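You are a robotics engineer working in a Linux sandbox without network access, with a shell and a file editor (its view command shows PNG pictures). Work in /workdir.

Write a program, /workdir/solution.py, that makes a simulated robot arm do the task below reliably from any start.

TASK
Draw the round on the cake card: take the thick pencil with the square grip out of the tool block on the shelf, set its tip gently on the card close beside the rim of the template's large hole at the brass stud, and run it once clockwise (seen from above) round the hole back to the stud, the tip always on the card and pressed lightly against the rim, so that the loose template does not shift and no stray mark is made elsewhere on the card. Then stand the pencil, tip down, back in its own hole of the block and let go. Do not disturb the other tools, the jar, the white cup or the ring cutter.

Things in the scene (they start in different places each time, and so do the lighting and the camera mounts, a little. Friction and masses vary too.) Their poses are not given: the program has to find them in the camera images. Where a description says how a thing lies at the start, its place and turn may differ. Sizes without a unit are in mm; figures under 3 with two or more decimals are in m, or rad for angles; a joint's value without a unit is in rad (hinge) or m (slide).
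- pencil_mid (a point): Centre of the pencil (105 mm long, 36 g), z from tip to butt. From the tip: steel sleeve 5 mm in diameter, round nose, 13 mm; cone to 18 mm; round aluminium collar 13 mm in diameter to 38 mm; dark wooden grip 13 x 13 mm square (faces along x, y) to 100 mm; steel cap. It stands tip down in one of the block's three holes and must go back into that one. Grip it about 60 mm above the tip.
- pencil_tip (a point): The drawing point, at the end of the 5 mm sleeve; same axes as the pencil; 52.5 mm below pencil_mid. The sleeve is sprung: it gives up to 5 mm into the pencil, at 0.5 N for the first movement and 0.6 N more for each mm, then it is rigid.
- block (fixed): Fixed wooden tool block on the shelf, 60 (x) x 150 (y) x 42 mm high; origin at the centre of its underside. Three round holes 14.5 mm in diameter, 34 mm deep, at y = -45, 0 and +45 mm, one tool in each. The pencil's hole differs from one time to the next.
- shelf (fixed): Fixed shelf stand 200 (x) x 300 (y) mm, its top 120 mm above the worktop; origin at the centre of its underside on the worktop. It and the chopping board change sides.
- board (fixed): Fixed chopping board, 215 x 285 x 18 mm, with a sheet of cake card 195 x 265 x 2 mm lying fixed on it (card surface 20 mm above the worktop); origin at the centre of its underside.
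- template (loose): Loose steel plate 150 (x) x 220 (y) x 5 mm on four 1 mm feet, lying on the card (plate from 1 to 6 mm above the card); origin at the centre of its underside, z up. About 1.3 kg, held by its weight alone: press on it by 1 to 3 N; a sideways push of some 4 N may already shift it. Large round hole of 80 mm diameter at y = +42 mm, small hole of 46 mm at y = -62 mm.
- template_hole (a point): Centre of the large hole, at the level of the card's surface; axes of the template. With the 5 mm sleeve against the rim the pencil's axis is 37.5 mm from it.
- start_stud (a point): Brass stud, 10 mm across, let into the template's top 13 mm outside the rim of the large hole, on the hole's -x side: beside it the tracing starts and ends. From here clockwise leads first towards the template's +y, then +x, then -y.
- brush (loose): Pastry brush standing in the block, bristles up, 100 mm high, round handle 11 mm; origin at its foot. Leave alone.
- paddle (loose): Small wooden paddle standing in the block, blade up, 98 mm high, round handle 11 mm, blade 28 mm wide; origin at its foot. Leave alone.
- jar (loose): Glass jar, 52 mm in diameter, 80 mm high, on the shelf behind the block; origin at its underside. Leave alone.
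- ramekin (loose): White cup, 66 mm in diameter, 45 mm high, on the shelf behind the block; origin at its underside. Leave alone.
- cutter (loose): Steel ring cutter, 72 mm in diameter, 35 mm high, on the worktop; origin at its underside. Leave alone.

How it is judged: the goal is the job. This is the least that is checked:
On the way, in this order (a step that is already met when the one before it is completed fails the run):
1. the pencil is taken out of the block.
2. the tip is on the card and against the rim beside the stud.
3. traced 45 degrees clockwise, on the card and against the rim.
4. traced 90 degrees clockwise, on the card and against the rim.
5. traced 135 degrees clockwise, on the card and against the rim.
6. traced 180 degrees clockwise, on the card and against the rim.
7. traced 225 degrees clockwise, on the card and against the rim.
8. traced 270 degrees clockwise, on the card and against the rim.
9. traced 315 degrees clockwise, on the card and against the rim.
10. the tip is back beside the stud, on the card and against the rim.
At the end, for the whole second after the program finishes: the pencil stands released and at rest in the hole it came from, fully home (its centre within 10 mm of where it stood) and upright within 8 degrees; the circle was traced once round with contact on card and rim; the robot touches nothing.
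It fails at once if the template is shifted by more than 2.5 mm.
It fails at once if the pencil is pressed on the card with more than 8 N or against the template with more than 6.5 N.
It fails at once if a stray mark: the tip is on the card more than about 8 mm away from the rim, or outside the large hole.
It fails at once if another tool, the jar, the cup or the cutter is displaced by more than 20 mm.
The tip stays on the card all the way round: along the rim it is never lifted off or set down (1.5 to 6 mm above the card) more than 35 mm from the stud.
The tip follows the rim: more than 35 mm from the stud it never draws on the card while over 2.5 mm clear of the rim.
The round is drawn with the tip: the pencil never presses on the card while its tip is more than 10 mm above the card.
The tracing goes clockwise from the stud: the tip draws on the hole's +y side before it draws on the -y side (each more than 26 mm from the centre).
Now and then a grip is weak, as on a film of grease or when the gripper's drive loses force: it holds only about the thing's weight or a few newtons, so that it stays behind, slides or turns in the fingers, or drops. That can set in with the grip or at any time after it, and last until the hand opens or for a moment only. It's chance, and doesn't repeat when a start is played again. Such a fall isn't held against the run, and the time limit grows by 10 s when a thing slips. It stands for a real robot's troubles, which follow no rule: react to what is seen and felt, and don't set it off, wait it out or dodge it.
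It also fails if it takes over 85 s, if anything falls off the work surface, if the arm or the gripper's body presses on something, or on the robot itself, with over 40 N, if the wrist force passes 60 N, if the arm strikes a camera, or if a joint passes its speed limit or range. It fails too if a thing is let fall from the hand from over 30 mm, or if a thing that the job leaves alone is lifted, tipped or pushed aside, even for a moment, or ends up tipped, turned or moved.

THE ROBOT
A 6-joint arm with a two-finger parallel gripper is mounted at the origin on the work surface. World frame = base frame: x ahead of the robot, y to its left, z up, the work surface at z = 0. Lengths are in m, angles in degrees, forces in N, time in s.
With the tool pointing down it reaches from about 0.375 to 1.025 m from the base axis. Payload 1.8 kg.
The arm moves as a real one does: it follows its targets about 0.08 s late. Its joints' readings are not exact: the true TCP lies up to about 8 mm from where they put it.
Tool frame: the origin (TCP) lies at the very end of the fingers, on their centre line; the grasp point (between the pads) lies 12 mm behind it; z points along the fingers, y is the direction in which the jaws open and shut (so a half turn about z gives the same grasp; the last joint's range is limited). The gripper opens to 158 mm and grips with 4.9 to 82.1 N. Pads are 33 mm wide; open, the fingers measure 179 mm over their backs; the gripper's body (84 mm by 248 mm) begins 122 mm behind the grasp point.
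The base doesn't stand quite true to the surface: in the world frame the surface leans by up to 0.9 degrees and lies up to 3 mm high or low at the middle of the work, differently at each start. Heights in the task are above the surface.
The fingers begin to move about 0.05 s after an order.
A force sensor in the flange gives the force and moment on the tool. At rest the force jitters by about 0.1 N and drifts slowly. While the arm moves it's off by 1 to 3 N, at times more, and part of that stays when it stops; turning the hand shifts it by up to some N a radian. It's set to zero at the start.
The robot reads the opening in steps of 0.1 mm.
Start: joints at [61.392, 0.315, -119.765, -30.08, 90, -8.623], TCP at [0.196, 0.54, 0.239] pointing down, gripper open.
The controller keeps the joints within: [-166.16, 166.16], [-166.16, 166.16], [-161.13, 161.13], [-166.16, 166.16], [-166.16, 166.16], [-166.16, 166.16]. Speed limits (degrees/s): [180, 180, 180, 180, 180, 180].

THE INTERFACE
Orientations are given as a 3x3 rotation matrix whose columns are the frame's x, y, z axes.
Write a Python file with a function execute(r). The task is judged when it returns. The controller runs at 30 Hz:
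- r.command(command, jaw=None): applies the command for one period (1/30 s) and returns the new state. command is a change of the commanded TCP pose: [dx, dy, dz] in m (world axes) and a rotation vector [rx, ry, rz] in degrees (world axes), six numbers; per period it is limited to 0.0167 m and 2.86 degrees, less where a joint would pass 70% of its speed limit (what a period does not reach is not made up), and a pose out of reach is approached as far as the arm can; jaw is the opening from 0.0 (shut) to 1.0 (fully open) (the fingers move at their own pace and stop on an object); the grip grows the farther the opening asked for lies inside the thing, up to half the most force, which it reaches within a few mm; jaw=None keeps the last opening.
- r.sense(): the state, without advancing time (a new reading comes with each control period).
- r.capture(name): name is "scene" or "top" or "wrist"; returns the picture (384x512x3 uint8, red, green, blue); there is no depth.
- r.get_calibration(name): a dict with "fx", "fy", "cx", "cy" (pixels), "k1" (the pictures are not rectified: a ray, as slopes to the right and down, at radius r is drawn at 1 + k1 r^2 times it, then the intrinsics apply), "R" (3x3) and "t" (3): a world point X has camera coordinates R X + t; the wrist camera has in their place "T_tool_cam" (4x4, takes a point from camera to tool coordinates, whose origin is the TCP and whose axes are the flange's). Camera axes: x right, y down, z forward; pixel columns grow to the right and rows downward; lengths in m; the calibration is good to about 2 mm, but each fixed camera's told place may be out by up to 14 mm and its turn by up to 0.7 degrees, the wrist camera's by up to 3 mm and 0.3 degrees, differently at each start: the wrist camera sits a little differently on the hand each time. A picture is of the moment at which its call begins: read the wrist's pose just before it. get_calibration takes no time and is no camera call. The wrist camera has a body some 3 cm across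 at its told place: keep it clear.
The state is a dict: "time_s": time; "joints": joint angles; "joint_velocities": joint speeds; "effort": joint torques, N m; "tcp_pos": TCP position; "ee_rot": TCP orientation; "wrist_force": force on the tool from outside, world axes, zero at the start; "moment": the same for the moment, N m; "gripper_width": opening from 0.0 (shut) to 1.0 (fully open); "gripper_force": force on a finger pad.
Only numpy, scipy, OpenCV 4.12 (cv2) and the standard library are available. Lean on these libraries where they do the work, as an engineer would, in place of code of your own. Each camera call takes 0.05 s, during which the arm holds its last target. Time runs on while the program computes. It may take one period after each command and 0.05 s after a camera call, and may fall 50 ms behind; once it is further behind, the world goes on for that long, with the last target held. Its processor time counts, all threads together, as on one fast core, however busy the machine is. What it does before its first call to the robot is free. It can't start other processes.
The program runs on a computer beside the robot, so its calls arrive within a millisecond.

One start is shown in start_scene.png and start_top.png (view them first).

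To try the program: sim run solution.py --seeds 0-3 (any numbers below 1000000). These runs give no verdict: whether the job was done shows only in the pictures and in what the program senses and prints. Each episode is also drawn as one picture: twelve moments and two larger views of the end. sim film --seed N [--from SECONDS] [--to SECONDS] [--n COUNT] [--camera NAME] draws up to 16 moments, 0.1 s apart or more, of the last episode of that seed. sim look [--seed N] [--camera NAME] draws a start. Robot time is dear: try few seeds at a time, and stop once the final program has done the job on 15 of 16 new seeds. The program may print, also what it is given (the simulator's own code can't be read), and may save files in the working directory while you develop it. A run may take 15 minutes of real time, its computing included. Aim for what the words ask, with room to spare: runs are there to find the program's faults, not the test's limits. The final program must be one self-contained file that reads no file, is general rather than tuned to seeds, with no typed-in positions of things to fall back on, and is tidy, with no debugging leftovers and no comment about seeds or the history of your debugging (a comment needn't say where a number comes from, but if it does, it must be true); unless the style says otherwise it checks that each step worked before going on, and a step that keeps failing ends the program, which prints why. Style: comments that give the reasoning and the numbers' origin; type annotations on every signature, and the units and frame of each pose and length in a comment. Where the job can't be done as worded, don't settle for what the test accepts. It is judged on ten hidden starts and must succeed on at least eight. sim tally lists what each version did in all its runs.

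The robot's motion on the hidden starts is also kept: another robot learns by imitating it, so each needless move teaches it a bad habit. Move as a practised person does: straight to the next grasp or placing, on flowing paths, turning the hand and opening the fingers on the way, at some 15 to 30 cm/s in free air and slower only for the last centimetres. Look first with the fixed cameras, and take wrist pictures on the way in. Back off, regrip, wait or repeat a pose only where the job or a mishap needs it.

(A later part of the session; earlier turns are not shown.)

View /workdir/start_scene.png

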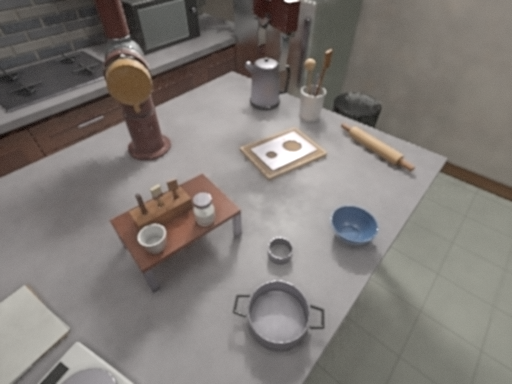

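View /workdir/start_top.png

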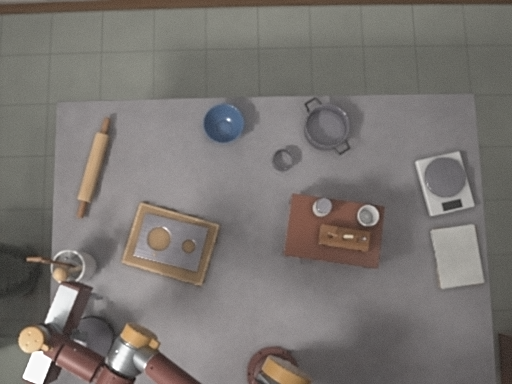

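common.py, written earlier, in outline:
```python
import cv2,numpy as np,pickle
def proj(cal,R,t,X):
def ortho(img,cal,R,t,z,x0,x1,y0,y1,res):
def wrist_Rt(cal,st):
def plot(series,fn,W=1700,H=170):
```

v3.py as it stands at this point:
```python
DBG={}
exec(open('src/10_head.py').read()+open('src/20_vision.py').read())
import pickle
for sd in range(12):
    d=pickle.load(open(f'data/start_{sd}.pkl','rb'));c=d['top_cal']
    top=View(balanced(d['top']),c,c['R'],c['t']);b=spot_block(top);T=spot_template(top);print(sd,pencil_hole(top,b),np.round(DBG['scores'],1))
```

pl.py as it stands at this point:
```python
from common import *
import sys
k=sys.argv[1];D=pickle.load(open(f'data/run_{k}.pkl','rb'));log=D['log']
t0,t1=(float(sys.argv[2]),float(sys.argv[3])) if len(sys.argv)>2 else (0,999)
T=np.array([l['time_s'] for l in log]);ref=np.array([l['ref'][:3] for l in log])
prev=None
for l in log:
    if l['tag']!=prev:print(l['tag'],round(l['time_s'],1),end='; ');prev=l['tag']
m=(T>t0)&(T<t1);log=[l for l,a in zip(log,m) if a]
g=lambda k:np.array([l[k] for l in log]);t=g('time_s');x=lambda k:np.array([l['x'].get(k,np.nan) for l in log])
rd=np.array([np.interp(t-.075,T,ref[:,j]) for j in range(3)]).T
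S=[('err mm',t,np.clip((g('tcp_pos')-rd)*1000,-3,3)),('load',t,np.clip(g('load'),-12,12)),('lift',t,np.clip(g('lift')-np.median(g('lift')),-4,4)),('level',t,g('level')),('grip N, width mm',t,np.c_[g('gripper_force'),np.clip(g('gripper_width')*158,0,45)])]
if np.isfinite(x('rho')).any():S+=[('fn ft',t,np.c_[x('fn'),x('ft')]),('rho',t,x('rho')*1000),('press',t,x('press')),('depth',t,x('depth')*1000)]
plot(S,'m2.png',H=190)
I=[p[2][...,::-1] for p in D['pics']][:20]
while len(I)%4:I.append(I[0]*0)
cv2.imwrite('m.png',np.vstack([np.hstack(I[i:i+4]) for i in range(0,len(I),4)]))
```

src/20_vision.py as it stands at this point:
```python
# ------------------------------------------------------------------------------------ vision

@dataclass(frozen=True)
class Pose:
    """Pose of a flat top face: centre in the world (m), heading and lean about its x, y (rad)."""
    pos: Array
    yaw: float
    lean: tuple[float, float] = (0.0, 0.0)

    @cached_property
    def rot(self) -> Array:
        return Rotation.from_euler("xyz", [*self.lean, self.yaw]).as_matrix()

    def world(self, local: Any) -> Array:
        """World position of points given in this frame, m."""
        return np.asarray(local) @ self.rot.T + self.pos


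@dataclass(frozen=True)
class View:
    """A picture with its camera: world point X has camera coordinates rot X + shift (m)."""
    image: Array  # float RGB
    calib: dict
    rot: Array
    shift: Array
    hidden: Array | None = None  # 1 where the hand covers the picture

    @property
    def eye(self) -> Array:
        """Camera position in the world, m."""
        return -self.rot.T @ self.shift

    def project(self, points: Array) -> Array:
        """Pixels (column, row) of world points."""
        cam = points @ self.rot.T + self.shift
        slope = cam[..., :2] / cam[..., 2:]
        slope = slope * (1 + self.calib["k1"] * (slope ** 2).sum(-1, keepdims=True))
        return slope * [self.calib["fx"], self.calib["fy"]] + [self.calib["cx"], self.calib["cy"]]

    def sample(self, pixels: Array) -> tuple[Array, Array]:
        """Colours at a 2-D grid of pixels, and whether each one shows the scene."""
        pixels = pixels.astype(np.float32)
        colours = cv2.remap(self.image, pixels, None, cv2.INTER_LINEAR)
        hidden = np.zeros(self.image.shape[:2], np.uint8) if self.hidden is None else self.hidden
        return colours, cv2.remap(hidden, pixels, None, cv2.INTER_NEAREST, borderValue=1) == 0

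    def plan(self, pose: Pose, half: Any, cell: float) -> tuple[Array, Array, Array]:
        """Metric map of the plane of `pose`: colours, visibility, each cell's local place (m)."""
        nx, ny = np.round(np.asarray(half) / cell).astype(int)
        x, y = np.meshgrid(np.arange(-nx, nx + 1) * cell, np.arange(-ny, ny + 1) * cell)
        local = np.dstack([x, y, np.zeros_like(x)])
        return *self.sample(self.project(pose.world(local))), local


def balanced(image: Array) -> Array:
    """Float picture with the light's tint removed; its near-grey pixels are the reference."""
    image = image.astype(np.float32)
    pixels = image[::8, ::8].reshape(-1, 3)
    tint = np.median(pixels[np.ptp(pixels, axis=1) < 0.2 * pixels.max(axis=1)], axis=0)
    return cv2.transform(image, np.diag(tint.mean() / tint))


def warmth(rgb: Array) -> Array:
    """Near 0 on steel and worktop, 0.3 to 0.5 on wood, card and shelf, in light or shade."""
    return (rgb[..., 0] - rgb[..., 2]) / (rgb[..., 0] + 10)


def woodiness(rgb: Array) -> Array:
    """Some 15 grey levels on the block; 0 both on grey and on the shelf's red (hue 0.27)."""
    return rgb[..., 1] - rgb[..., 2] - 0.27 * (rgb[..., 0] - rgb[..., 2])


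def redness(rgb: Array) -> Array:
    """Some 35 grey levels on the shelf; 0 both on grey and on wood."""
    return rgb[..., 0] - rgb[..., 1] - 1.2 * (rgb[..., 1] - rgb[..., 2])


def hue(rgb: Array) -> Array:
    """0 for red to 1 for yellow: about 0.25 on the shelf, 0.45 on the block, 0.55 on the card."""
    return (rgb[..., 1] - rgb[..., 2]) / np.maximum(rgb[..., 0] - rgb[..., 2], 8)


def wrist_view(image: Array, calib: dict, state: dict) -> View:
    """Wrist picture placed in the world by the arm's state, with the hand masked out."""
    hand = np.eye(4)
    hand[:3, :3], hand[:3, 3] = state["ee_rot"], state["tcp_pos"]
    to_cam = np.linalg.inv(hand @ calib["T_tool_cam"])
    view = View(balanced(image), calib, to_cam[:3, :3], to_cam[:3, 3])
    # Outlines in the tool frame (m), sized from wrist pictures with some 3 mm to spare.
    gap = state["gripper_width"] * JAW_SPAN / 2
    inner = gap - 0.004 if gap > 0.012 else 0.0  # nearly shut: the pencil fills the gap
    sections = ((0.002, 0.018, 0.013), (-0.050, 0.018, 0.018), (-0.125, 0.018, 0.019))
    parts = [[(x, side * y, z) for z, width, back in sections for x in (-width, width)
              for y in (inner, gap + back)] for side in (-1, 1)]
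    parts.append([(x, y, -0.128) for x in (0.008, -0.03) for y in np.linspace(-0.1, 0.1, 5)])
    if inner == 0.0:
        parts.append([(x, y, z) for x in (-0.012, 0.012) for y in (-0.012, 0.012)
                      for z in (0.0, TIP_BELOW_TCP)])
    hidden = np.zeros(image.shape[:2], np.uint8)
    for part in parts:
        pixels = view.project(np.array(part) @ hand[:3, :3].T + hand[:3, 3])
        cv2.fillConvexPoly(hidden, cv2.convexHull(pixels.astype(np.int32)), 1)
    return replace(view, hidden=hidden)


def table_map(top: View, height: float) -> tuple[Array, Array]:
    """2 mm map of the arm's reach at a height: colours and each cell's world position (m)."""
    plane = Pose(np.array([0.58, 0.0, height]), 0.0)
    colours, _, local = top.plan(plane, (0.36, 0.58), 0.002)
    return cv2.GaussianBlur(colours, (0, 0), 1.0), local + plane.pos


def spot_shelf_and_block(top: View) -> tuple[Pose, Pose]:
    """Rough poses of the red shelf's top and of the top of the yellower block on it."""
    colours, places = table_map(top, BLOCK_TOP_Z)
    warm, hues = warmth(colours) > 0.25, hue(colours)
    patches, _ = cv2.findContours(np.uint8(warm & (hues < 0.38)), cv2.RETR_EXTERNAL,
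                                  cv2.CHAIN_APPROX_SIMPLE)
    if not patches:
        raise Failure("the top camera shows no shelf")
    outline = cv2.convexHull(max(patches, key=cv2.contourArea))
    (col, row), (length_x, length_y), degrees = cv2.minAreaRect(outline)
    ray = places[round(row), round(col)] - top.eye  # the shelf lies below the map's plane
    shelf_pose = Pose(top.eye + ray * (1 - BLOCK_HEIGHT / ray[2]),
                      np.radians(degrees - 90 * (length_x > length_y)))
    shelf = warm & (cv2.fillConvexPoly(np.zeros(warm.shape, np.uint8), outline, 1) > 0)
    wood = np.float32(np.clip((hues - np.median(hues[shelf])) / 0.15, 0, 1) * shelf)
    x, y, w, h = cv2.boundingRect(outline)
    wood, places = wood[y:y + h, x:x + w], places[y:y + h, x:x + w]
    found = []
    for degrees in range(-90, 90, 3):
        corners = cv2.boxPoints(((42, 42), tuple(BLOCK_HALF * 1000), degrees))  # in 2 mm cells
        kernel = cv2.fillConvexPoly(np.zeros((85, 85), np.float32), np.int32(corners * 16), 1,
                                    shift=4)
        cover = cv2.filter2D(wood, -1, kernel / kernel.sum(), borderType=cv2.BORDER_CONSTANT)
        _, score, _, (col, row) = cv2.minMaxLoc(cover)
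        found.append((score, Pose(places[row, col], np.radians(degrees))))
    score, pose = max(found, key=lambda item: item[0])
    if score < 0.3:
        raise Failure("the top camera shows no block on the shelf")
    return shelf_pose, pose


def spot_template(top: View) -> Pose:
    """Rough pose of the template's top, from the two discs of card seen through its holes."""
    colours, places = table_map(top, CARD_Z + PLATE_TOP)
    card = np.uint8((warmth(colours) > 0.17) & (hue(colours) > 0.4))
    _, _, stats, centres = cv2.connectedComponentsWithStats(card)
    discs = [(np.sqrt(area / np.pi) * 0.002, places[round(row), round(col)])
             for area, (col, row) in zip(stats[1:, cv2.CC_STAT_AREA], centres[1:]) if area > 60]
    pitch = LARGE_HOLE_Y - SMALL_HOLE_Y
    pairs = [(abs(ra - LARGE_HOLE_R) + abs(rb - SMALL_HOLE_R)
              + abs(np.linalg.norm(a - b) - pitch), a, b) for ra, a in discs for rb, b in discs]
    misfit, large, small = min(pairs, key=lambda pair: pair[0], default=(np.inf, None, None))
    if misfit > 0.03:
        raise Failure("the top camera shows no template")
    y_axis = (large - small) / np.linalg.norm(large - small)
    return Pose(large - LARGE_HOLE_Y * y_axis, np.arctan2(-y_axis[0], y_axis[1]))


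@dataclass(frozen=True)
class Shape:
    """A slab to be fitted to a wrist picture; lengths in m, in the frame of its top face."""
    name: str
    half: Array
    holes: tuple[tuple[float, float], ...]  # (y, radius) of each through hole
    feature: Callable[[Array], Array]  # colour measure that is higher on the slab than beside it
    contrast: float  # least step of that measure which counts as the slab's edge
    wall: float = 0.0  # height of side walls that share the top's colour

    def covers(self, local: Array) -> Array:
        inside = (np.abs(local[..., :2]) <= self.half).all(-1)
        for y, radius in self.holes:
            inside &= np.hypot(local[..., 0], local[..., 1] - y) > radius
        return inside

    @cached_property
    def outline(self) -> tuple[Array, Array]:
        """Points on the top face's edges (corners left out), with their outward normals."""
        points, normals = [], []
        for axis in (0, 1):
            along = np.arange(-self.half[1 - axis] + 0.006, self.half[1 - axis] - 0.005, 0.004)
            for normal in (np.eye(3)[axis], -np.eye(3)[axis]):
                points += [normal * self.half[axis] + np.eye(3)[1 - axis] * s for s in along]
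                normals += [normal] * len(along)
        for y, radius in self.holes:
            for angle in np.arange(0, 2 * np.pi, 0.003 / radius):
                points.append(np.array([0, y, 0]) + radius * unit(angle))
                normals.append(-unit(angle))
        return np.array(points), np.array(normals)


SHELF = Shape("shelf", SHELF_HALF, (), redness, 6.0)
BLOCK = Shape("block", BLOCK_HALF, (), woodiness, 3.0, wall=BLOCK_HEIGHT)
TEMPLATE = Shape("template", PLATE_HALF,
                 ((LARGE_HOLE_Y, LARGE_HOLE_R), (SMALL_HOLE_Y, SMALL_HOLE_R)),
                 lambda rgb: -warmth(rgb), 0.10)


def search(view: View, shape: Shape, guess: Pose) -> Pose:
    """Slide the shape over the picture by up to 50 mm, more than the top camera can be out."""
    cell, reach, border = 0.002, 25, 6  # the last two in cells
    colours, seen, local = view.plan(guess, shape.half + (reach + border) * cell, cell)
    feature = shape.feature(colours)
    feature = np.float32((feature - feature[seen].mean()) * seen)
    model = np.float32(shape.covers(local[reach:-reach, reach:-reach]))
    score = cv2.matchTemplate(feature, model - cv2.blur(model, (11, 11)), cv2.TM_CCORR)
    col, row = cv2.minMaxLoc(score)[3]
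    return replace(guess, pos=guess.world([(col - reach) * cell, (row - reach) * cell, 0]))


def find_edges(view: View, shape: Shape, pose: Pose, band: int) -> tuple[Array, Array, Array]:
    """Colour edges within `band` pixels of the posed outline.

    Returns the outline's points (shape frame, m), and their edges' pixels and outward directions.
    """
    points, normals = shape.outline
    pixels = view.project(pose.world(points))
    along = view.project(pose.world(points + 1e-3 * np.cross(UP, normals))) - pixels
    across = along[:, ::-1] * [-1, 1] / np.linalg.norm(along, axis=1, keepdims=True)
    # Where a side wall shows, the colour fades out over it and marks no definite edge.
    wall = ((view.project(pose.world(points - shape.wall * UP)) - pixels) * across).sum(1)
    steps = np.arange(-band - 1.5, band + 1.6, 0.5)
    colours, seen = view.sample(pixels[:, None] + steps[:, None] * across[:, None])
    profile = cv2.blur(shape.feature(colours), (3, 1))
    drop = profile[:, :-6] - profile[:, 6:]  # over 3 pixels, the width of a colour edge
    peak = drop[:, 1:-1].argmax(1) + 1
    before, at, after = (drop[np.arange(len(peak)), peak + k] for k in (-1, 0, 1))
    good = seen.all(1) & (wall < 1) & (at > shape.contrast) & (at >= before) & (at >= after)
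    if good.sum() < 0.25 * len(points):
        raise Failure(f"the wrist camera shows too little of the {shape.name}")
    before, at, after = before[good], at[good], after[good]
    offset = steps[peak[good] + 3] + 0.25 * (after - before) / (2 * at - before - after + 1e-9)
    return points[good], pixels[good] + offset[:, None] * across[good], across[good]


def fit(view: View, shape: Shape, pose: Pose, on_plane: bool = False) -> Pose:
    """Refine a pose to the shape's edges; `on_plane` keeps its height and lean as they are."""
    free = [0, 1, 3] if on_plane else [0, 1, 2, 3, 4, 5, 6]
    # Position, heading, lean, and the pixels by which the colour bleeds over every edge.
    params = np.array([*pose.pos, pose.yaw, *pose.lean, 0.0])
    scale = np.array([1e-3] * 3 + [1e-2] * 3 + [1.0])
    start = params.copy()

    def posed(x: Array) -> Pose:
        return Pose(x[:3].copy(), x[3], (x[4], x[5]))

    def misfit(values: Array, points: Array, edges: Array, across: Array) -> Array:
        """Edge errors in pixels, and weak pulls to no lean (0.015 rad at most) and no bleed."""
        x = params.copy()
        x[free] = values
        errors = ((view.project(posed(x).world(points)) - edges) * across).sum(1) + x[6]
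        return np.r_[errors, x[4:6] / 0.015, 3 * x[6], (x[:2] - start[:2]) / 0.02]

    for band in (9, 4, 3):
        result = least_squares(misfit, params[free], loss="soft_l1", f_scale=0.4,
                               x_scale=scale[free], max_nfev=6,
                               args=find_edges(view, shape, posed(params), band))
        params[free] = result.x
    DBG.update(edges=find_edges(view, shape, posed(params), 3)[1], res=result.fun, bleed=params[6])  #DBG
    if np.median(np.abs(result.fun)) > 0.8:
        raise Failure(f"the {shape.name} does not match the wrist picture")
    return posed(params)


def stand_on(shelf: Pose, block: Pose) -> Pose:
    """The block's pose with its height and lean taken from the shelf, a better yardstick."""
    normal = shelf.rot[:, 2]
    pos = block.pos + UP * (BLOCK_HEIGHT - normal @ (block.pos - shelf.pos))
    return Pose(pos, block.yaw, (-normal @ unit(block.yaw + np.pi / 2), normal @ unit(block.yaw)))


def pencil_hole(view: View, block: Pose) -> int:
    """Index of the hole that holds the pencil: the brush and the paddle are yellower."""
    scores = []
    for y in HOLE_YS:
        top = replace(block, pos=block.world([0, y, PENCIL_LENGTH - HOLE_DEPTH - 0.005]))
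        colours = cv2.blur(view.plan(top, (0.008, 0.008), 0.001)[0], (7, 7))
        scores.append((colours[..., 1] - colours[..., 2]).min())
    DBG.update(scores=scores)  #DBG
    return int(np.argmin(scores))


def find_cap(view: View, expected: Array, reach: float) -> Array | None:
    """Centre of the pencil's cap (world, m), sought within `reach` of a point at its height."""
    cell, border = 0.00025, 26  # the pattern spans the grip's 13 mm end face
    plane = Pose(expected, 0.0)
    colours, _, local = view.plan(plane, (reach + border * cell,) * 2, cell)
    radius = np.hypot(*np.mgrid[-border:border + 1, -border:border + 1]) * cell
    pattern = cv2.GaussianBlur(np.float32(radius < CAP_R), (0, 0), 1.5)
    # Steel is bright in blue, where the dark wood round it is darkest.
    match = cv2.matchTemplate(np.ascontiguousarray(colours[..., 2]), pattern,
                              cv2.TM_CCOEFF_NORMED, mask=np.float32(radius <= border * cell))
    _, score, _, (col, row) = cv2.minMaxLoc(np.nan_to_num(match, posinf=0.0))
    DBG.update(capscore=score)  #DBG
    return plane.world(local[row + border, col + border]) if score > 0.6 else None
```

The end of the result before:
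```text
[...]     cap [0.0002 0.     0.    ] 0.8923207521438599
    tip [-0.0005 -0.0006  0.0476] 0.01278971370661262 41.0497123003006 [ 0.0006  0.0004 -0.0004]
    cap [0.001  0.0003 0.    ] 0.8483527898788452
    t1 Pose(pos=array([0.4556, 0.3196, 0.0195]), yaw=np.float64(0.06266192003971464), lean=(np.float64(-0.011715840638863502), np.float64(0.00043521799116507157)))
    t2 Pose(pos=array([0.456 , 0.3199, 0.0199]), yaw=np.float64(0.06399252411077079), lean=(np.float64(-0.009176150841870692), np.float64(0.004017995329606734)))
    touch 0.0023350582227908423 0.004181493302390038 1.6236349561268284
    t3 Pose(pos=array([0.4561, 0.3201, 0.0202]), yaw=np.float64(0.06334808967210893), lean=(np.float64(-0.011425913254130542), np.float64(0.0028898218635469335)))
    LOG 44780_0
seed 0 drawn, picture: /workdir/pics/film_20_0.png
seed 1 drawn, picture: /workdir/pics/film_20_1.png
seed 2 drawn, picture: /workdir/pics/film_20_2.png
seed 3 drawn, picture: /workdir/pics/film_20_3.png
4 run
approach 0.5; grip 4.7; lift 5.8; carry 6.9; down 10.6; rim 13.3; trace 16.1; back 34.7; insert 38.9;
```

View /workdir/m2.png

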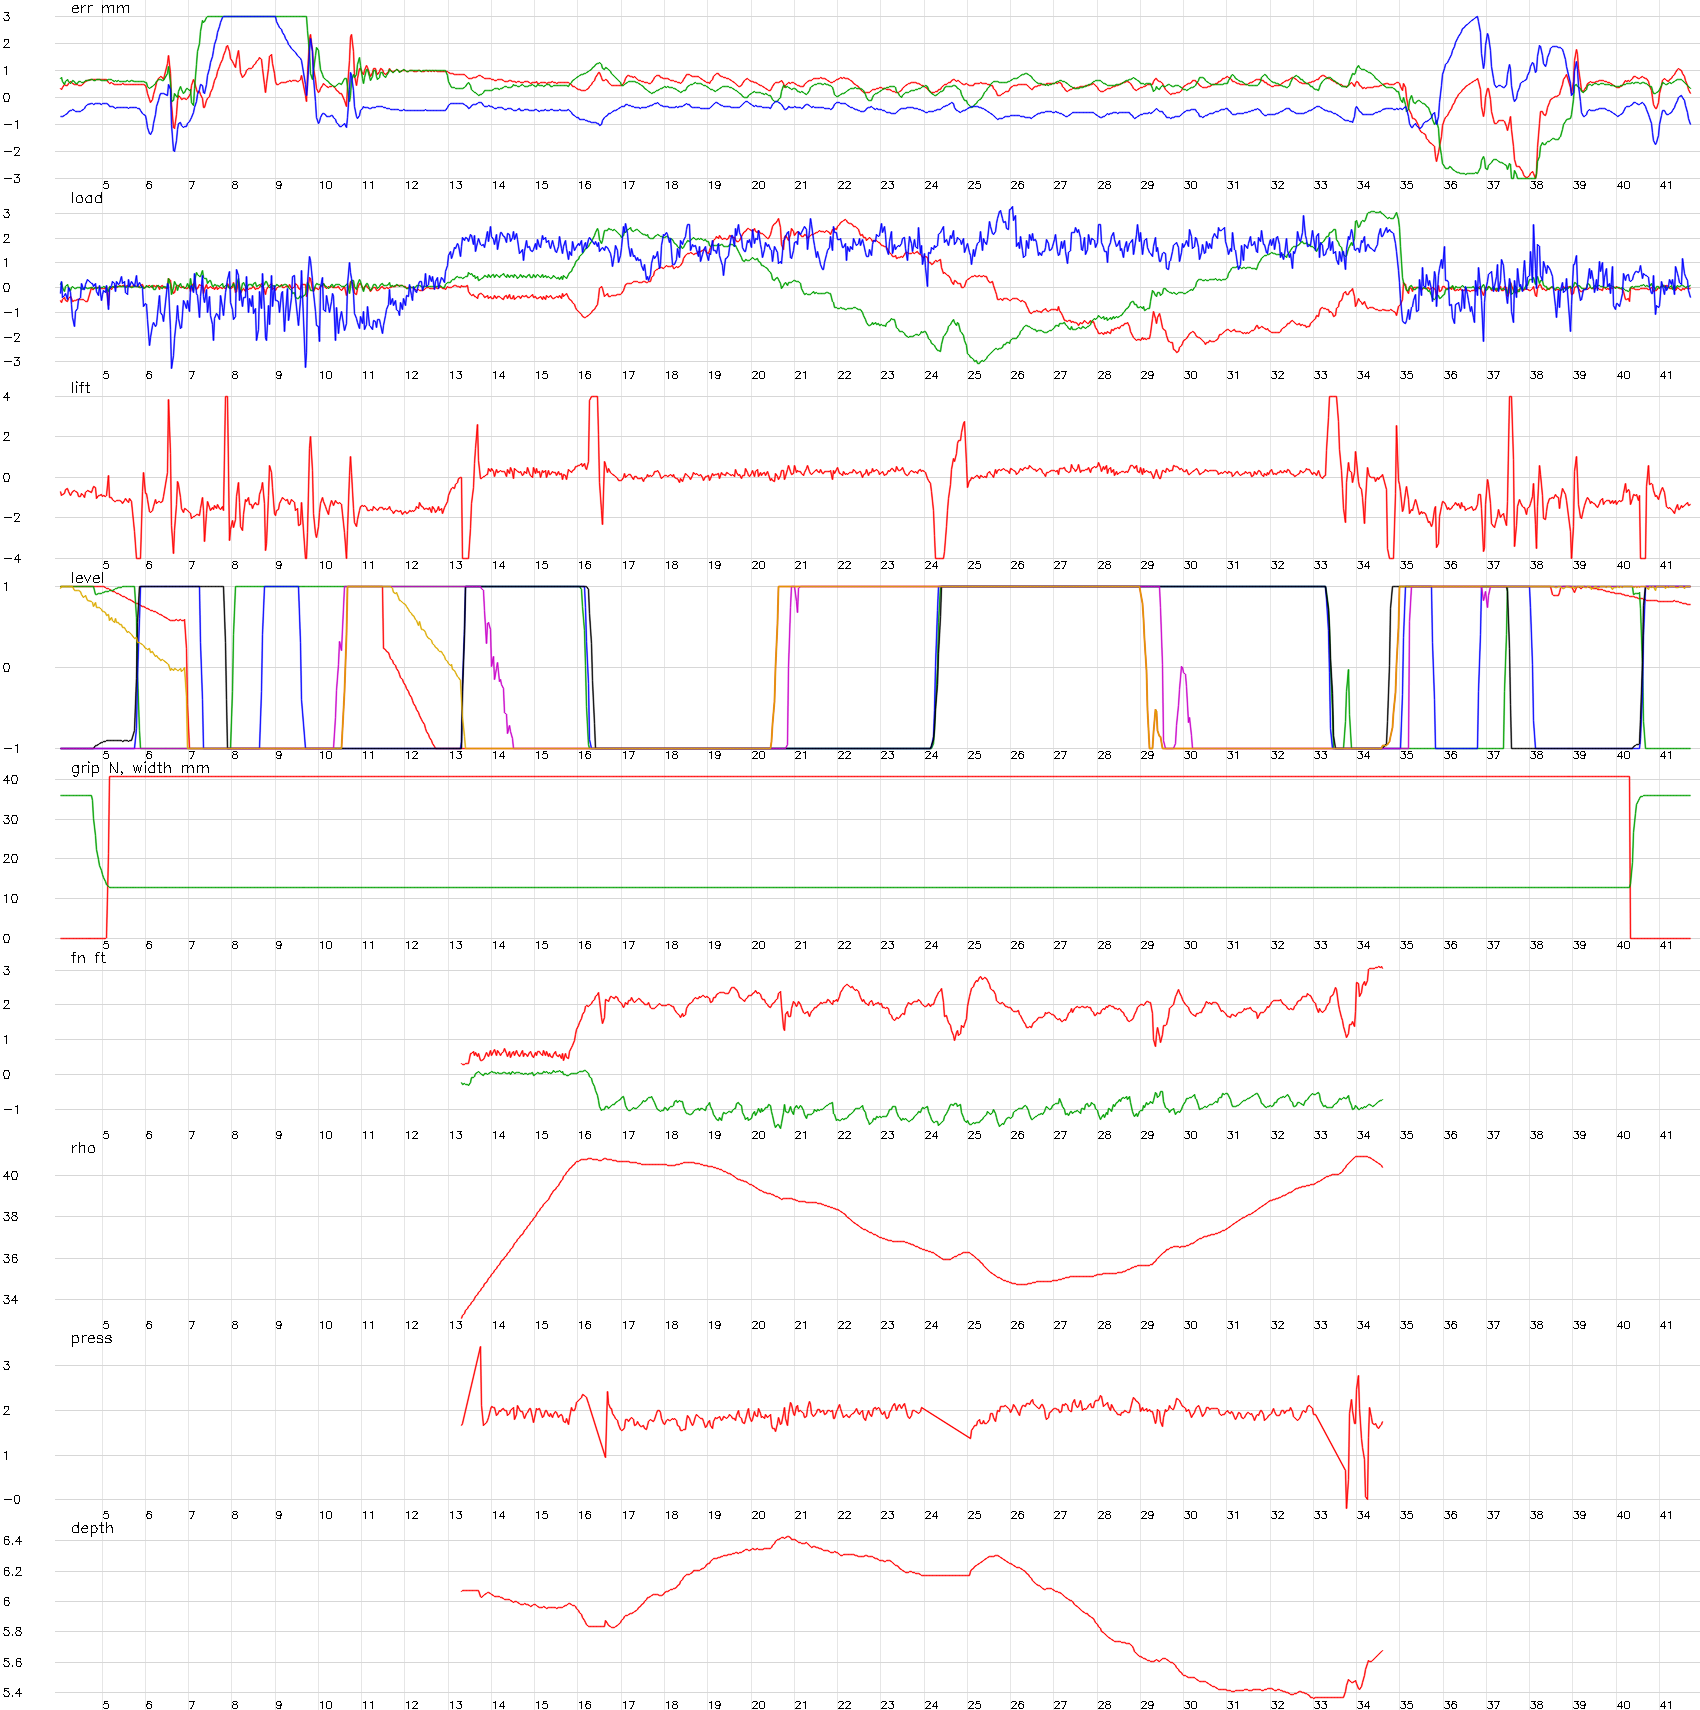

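```bash
cd /workdir; cat > v7.py <<'E'
DBG={}
exec(open('src/10_head.py').read()+open('src/20_vision.py').read())
import pickle,sys
np.set_printoptions(precision=1,suppress=True,linewidth=200)
for k in sys.argv[1:]:
    D=pickle.load(open(f'data/run_{k}.pkl','rb'));c=D['topcal'];P=D['pics'];hole=D['dbg']['hole']
    top=View(balanced(D['dbg']['top']),c,c['R'],c['t']);sh,b=spot_shelf_and_block(top);T=spot_template(top)
    V=[wrist_view(p[2],D['cal'],p[1]) for p in P]
    tr=[l for l in D['log'] if l['tag']=='trace'];p=np.array([l['tcp_pos'] for l in tr]);R=tr[0]['ee_rot']
    w=np.linalg.lstsq(np.c_[2*p[:,:2],np.ones(len(p))],(p[:,:2]**2).sum(1),rcond=None)[0]
    n=[i for i,p_ in enumerate(P) if p_[0]=='carry'][-1];T=fit(V[n],TEMPLATE,search(V[n],TEMPLATE,T))
    true=R.T@np.r_[T.world([0,.042,-.006])[:2]-w[:2],T.world([-.033,.042,-.006])[2]-D['dbg']['touch']]
    print(k,'hole',hole,'true tip',true*1e3,'R',np.sqrt(w[2]+w[:2]@w[:2]).round(4))
    g=P[3][1]
    for n in (0,1,2):
      try:
        S=fit(V[n],SHELF,search(V[n],SHELF,sh));bl=DBG['bleed'];B=fit(V[n],BLOCK,search(V[n],BLOCK,stand_on(S,b)),True)
        foot=B.world([0,HOLE_YS[hole],-.034]);tip=g['ee_rot'].T@(foot-g['tcp_pos']);print('   view',n,'block err',(tip-true)*1e3,'bleed',round(bl,2),np.degrees(B.lean))
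      except Failure as e:print(e)
    for n in (3,5,6):
        s=P[n][1];cap=find_cap(V[n],s['tcp_pos']+s['ee_rot']@(true-[0,0,.105]),.008);print('   cap',(s['ee_rot'].T@(cap-s['tcp_pos'])-true)*1e3,round(DBG['capscore'],2))
E
python3 v7.py 81232_2 92205_0 7019_0 44780_0; python3 pl.py 92205_0 4 99
```

View /workdir/m2.png

```text
81232_2 hole 2 true tip [ 1.8 -0.9 43.6] R 0.0378
   view 0 block err [-3.   0.4  4.1] bleed 0.01 [-0.2 -0. ]
   view 1 block err [-2.4  0.4  4.1] bleed 0.04 [-0.1  0. ]
the wrist camera shows too little of the block
   cap [   1.9    1.6 -105. ] 0.89
   cap [   2.1    1.7 -105. ] 0.75
   cap [   2.1    1.9 -105. ] 0.75
92205_0 hole 2 true tip [ 2.8 -2.  44.7] R 0.0379
   view 0 block err [-3.8  1.9  3.4] bleed -0.02 [-0.5 -0.1]
   view 1 block err [-1.7  0.4  0.3] bleed -0.53 [-0.2  1. ]
the wrist camera shows too little of the block
   cap [   0.2   -1.3 -105. ] 0.84
approach 0.5; grip 6.4; lift 7.4; carry 8.6; down 12.5; rim 15.1; trace 17.8; back 36.4; insert 40.8; 
Traceback (most recent call last):
  File "/workdir/v7.py", line 21, in <module>
    s=P[n][1];cap=find_cap(V[n],s['tcp_pos']+s['ee_rot']@(true-[0,0,.105]),.008);print('   cap',(s['ee_rot'].T@(cap-s['tcp_pos'])-true)*1e3,round(DBG['capscore'],2))
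                                                                                                                ~~~^~~~~~~~~~~~~
TypeError: unsupported operand type(s) for -: 'NoneType' and 'float'
```

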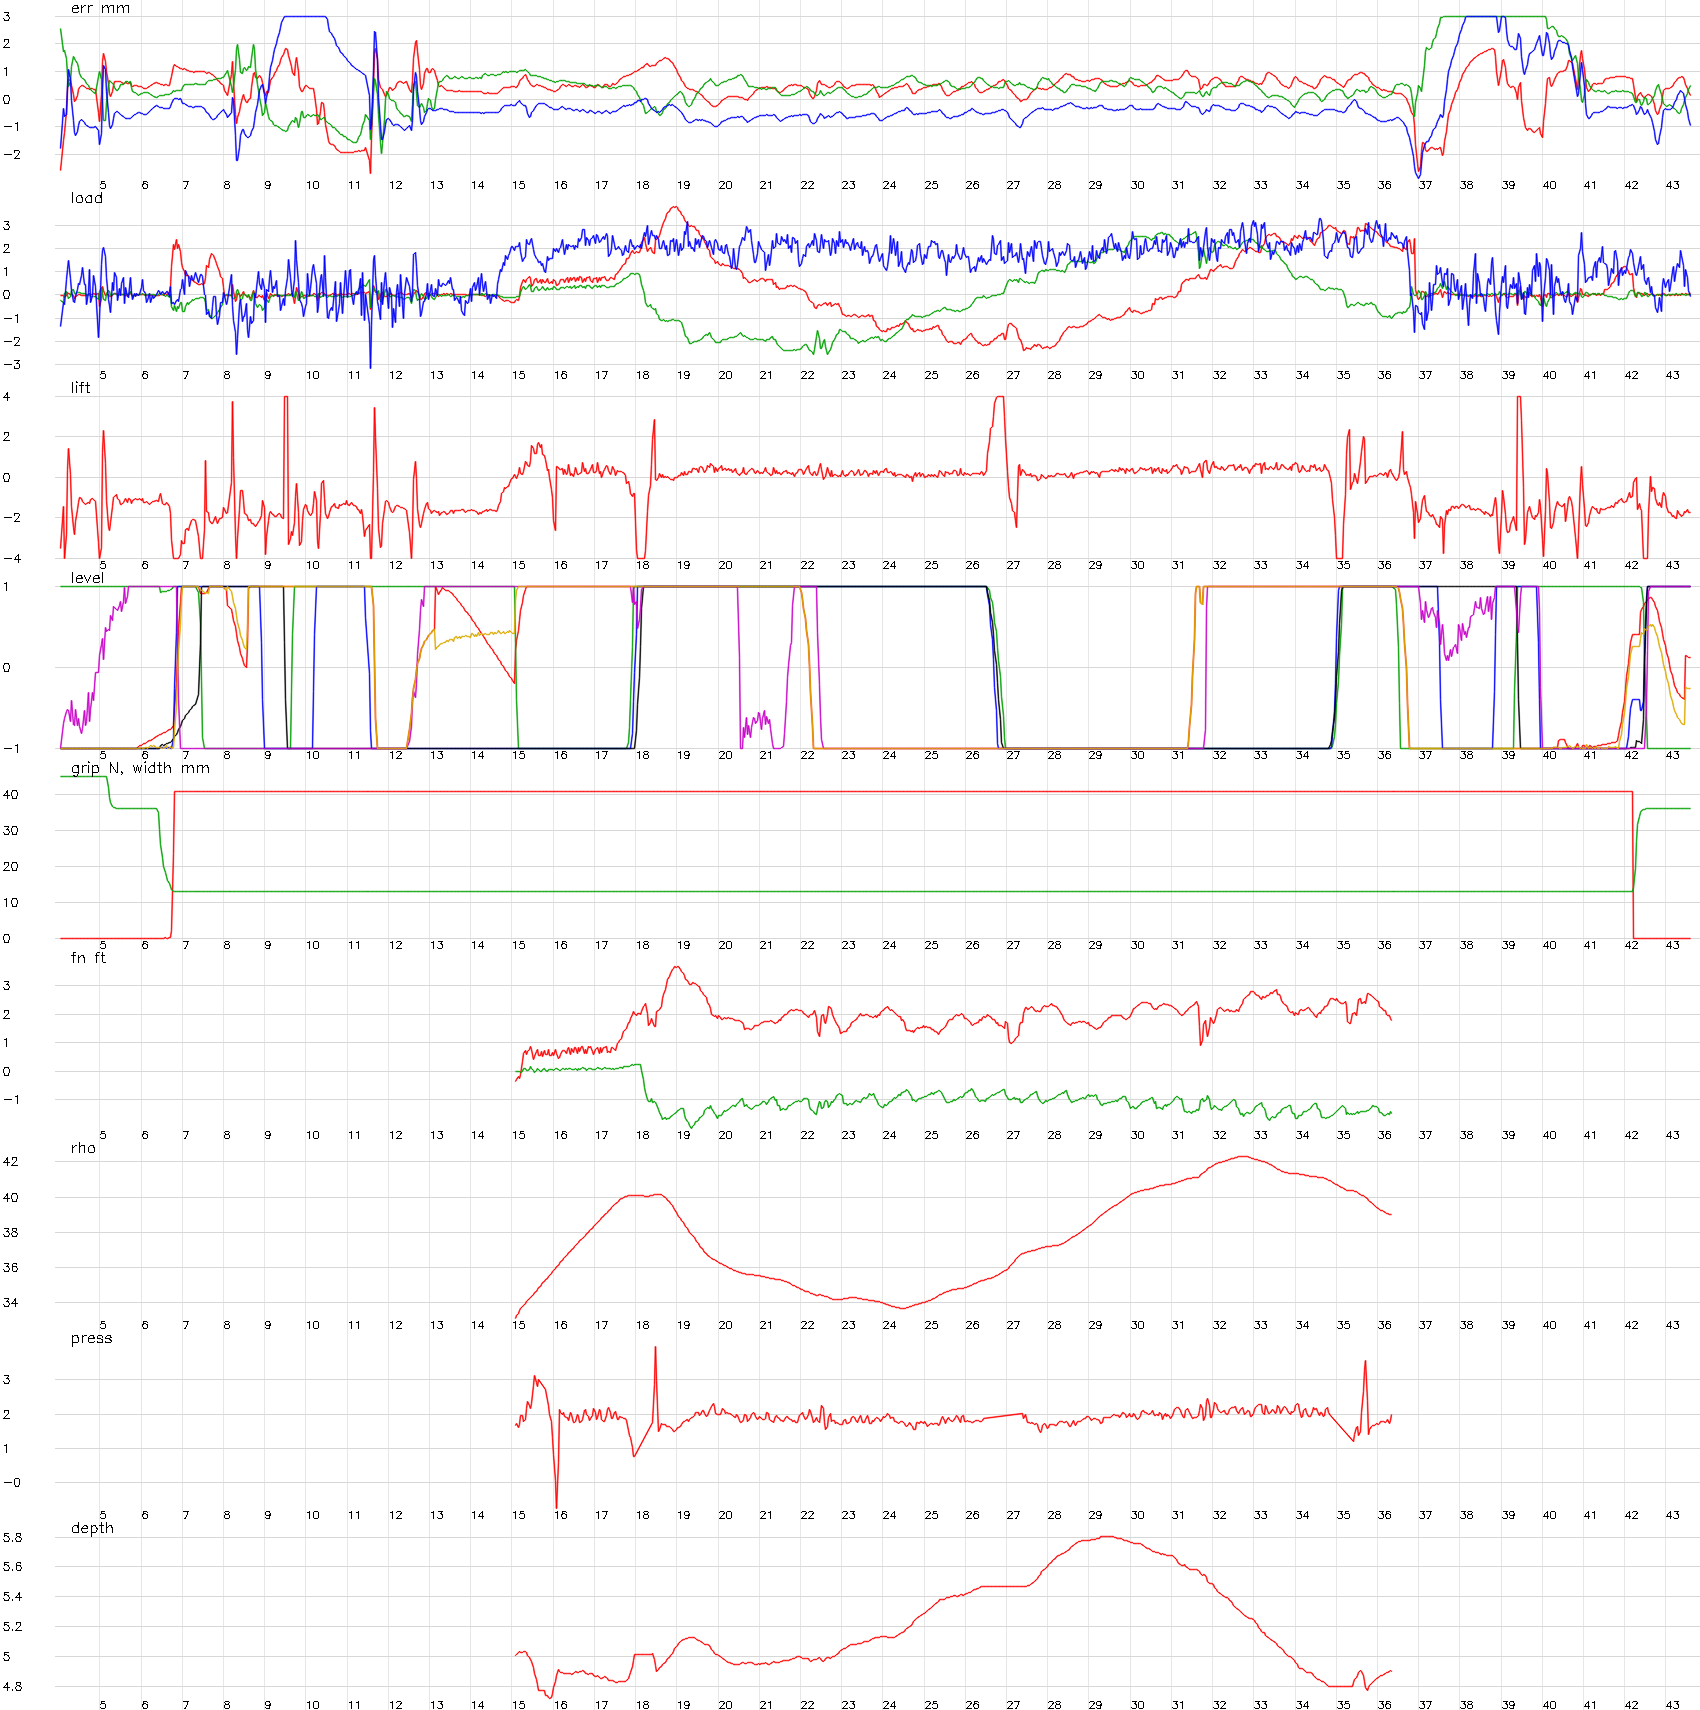

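```bash
cd /workdir; cat > inh.py <<'E'
from common import *
import sys
R=[]
for k in sys.argv[1:]:
    P=pickle.load(open(f'data/run_{k}.pkl','rb'))['pics'][2:13]
    r=[cv2.putText(cv2.resize(p[2][175:295,240:300,::-1],None,fx=3,fy=3,interpolation=cv2.INTER_CUBIC),f"{p[0]} {p[1]['time_s']:.1f}",(2,12),0,.45,(0,255,255)) for p in P]
    R.append(np.hstack(r+[r[0]*0]*(11-len(r))))
cv2.imwrite('m.png',np.vstack(R))
E
python3 inh.py 81232_2 92205_0 7019_0 44780_0; sed -i 's/score > 0.6 else/score > 0.3 else/' src/20_vision.py; python3 v7.py 92205_0 7019_0 44780_0
```

View /workdir/m.png

```text
92205_0 hole 2 true tip [ 2.8 -2.  44.7] R 0.0379
   view 0 block err [-3.8  1.9  3.4] bleed -0.02 [-0.5 -0.1]
   view 1 block err [-1.7  0.4  0.3] bleed -0.53 [-0.2  1. ]
the wrist camera shows too little of the block
   cap [   0.2   -1.3 -105. ] 0.84
   cap [   1.8   -1.2 -105. ] 0.56
   cap [  -8.3   -0.3 -105. ] 0.64
7019_0 hole 1 true tip [ 0.8  0.  46.7] R 0.0379
   view 0 block err [-1.1  0.2  0.5] bleed -0.09 [0.1 0.2]
   view 1 block err [-0.3 -0.3 -4.5] bleed -1.57 [ 0.5 -0.3]
   view 2 block err [-0.4 -1.1  2. ] bleed 1.1 [0.1 0.4]
   cap [  -1.2    0.7 -105. ] 0.84
   cap [  -0.4    0.7 -105. ] 0.58
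   cap [  -0.2    0.7 -105. ] 0.57
44780_0 hole 1 true tip [ 0.6 -0.3 45.3] R 0.0379
   view 0 block err [-1.4 -0.5  1.6] bleed -0.09 [ 0.2 -0.1]
   view 1 block err [-1.  -0.8 -6.5] bleed -1.65 [-0.7  0.6]
   view 2 block err [-0.4 -0.8 -3. ] bleed -1.17 [-0.3  0.6]
   cap [  -0.   -0. -105.] 0.84
   cap [   0.7   -0.1 -105. ] 0.6
   cap [  -0.   -0. -105.] 0.72
```

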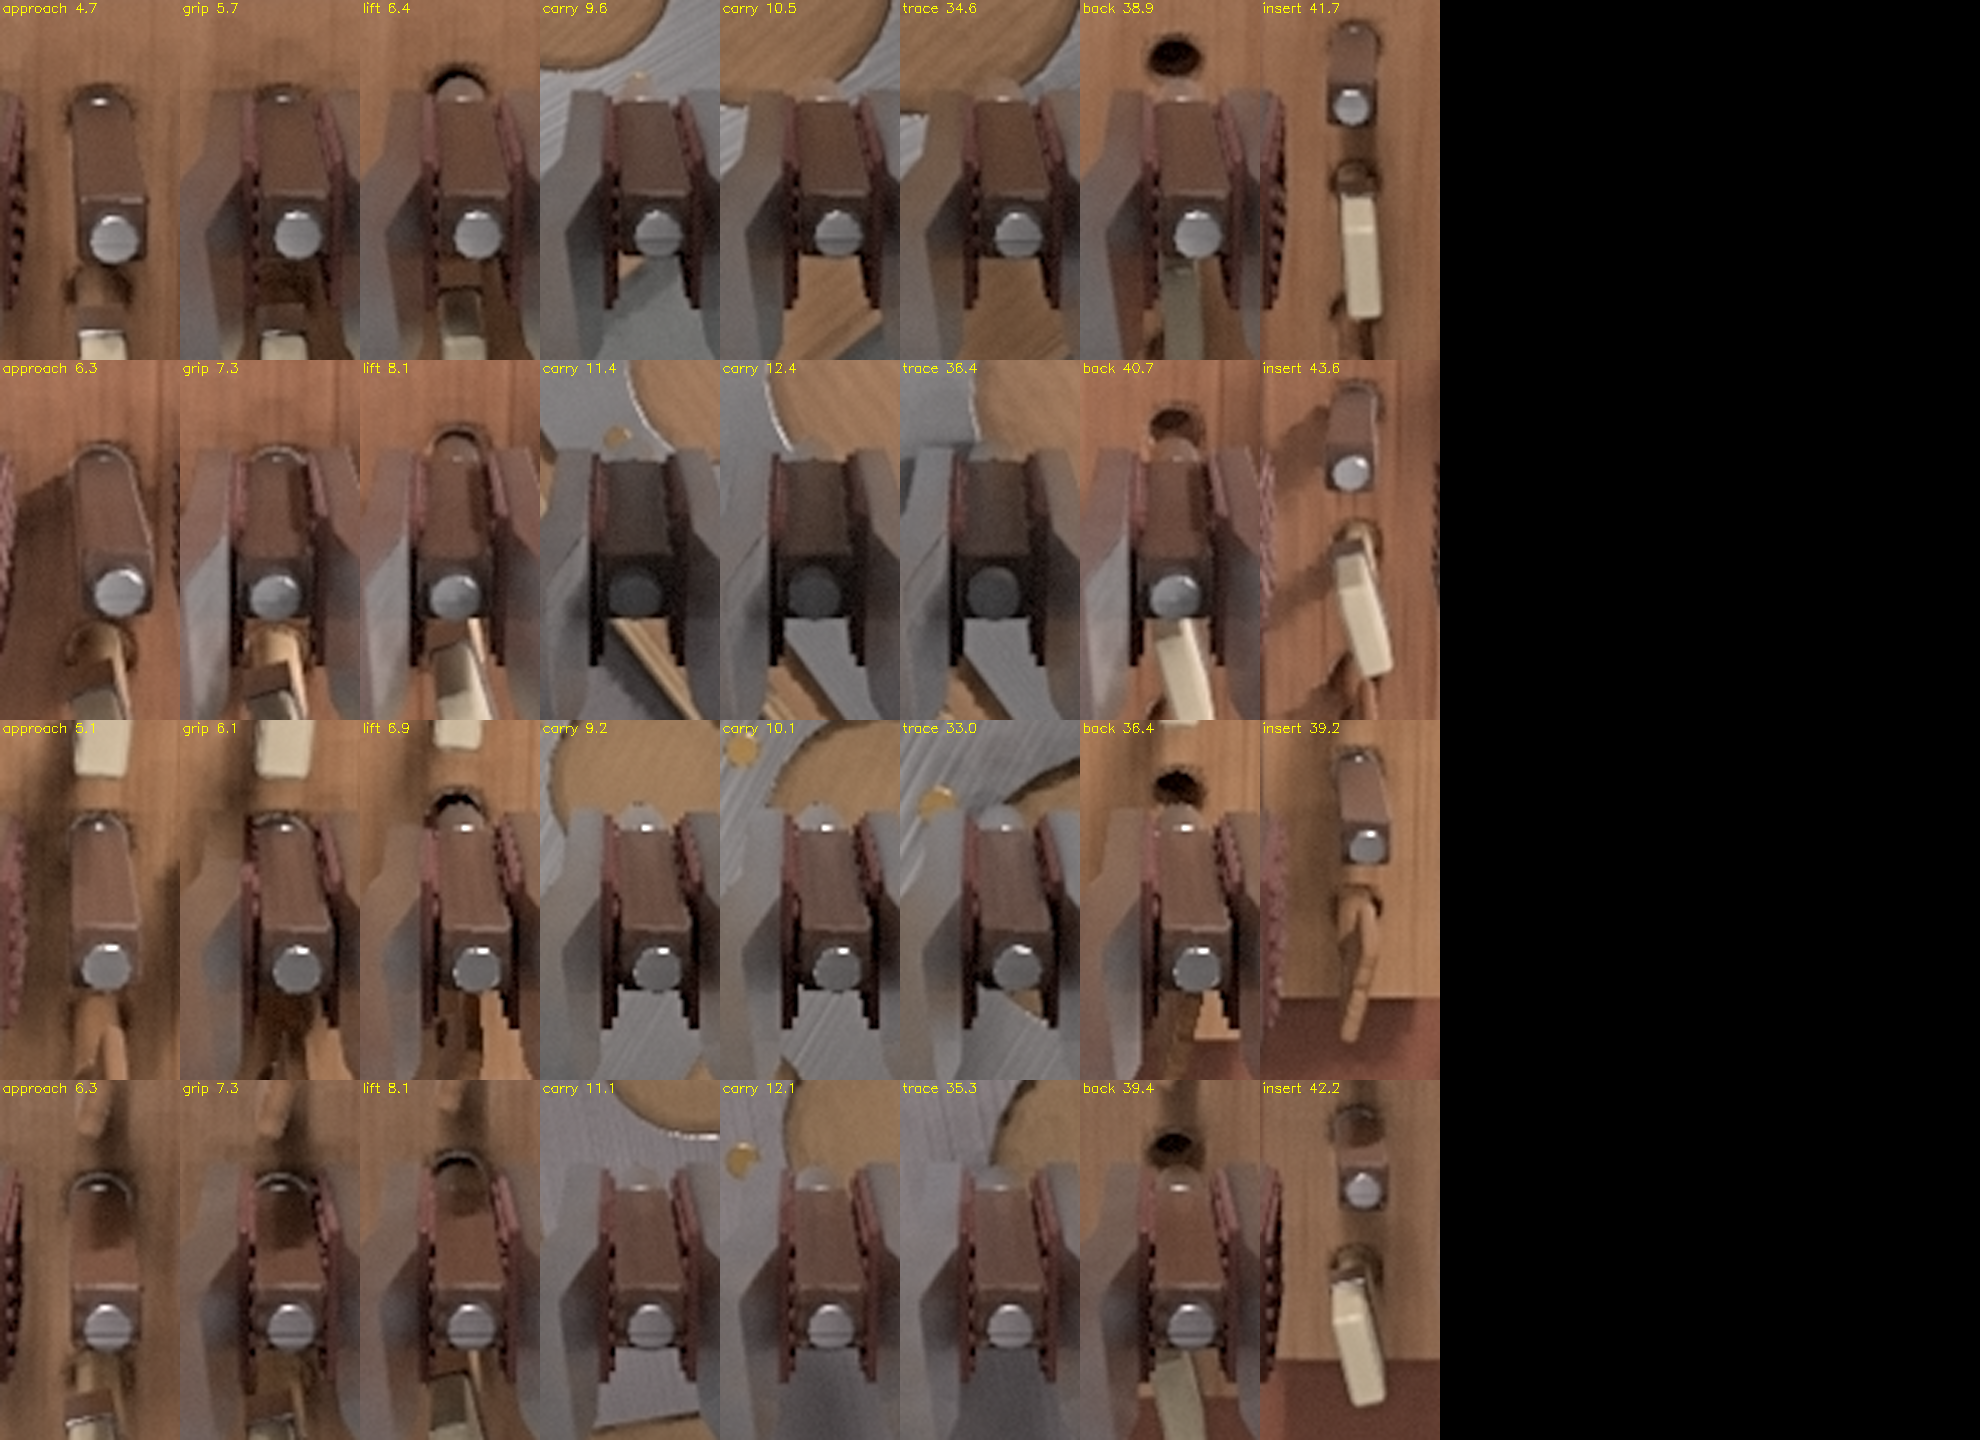

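```bash
cd /workdir; python3 - <<'E'
s=open('src/20_vision.py').read()
a=s.index('def find_cap')
s=s[:a]+'''def find_cap(view: View, plane: Pose, reach: float) -> tuple[Array, float]:
    """Best place for the pencil's cap (world, m) within `reach` of a plane's centre; its score.

    The cap is a disc brighter than the dark wood round it, though in the hand's shadow both are
    dim. So only the direction of the edges counts: the score is the share that points inwards.
    """
    cell, border = 0.00025, 20
    colours, _, local = view.plan(plane, (reach + border * cell,) * 2, cell)
    shade = cv2.GaussianBlur(np.log(colours.sum(-1) + 30), (0, 0), 1.2)
    slope = np.dstack(np.gradient(shade))
    slope /= np.linalg.norm(slope, axis=-1, keepdims=True) + 0.04  # flat noise counts little
    spokes = np.dstack(np.mgrid[-border:border + 1, -border:border + 1]) * cell
    radius = np.linalg.norm(spokes, axis=-1, keepdims=True) + 1e-9
    ring = np.exp(-((radius - CAP_R) / 0.0003) ** 2)
    match = cv2.matchTemplate(np.float32(slope), np.float32(-spokes / radius * ring / ring.sum()),
                              cv2.TM_CCORR)
    _, score, _, (col, row) = cv2.minMaxLoc(match)
    return plane.world(local[row + border, col + border]), score


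'''
s=s.replace("(x[:2] - start[:2]) / 0.02]","(x[:2] - start[:2]) / 0.02]")
open('src/20_vision.py','w').write(s)
E
cat > v8.py <<'E'
DBG={}
exec(open('src/10_head.py').read()+open('src/20_vision.py').read())
import pickle,sys,time
np.set_printoptions(precision=2,suppress=True,linewidth=200)
for CAP_R in (.0039,.0042,.0045):
  print(CAP_R)
  for k in sys.argv[1:]:
    D=pickle.load(open(f'data/run_{k}.pkl','rb'));o=[]
    for tag,s,im in D['pics'][2:9]:
        v=wrist_view(im,D['cal'],s);yaw=np.arctan2(s['ee_rot'][1,1],s['ee_rot'][0,1]);t=time.process_time()
        c,sc=find_cap(v,Pose(s['tcp_pos']+s['ee_rot']@[0,0,-.060],yaw),.012);t=time.process_time()-t
        o.append(f"{(s['ee_rot'].T@(c-s['tcp_pos']))[:2]*1e3} {sc:.2f}")
    bg=max(find_cap(v,Pose(s['tcp_pos']+s['ee_rot']@[x,0,-.060],yaw),.006)[1] for x in (.012,.024,-.012))
    print(k,*o,'bg %.2f'%bg,round(t,4))
E
python3 v8.py 81232_2 92205_0 7019_0 44780_0
```

```text
0.0039
81232_2 [2.   0.25] 0.72 [2.75 0.75] 0.73 [2.75 0.75] 0.73 [3.   0.75] 0.73 [3.   0.75] 0.71 [2.75 0.75] 0.72 [3.   0.75] 0.72 bg 0.46 0.0161
92205_0 [3.5  1.25] 0.68 [ 2.5 -3. ] 0.68 [ 2.5 -3. ] 0.67 [-5.25 -0.5 ] 0.56 [ 3.75 -3.75] 0.50 [ 4.25 -3.5 ] 0.53 [ 2.75 -3.25] 0.61 bg 0.36 0.0158
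7019_0 [ 0.75 -1.  ] 0.62 [0.25 0.75] 0.66 [0.25 0.75] 0.63 [0.5  0.75] 0.60 [0.5  0.75] 0.61 [0.5  0.75] 0.66 [0.25 0.75] 0.63 bg 0.40 0.016
44780_0 [ 0.5 -1. ] 0.69 [ 0.75 -0.25] 0.71 [ 0.75 -0.25] 0.69 [ 0.75 -0.25] 0.68 [ 0.75 -0.25] 0.71 [ 0.75 -0.5 ] 0.73 [ 0.75 -0.25] 0.70 bg 0.35 0.016
0.0042
81232_2 [2.   0.25] 0.78 [2.75 0.75] 0.78 [2.75 0.75] 0.78 [3. 1.] 0.73 [3.25 1.  ] 0.72 [3. 1.] 0.73 [2.75 0.75] 0.76 bg 0.42 0.0164
92205_0 [3.25 1.25] 0.76 [ 2.5 -3. ] 0.73 [ 2.5 -3. ] 0.70 [ 3.75 -3.25] 0.55 [ 3.75 -3.5 ] 0.55 [ 3.5  -3.25] 0.61 [ 2.75 -3.  ] 0.60 bg 0.38 0.0163
7019_0 [ 0.5 -1. ] 0.69 [0.   0.75] 0.75 [0.25 0.75] 0.67 [0.5  0.75] 0.58 [0.5  0.75] 0.58 [0.5  0.75] 0.67 [0.25 0.75] 0.67 bg 0.36 0.0164
44780_0 [ 0.5  -0.75] 0.70 [ 0.5  -0.25] 0.73 [ 0.75 -0.25] 0.68 [ 1.   -0.25] 0.62 [ 0.75 -0.25] 0.67 [ 0.75 -0.25] 0.69 [ 1. -0.] 0.68 bg 0.36 0.0166
0.0045
81232_2 [2.   0.25] 0.75 [2.75 1.  ] 0.76 [2.75 1.  ] 0.75 [3.25 1.  ] 0.68 [3.5 1. ] 0.64 [3.25 1.  ] 0.68 [3. 1.] 0.72 bg 0.36 0.0162
92205_0 [3.25 1.25] 0.75 [ 2.5 -3. ] 0.69 [ 2.5 -3. ] 0.65 [ 3.75 -3.25] 0.54 [ 3.75 -3.25] 0.56 [ 3.75 -3.25] 0.62 [ 3.25 -3.25] 0.55 bg 0.39 0.0155
7019_0 [ 0.5 -1. ] 0.66 [0.   0.75] 0.73 [0.25 0.75] 0.59 [1.   0.75] 0.49 [1.   0.75] 0.52 [0.75 0.5 ] 0.60 [0.25 0.75] 0.61 bg 0.32 0.0167
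44780_0 [ 0.5  -0.75] 0.63 [ 0.75 -0.  ] 0.68 [ 0.75 -0.  ] 0.62 [1.25 0.25] 0.49 [1.   0.25] 0.53 [0.75 0.  ] 0.52 [1.25 0.  ] 0.60 bg 0.36 0.0165
```

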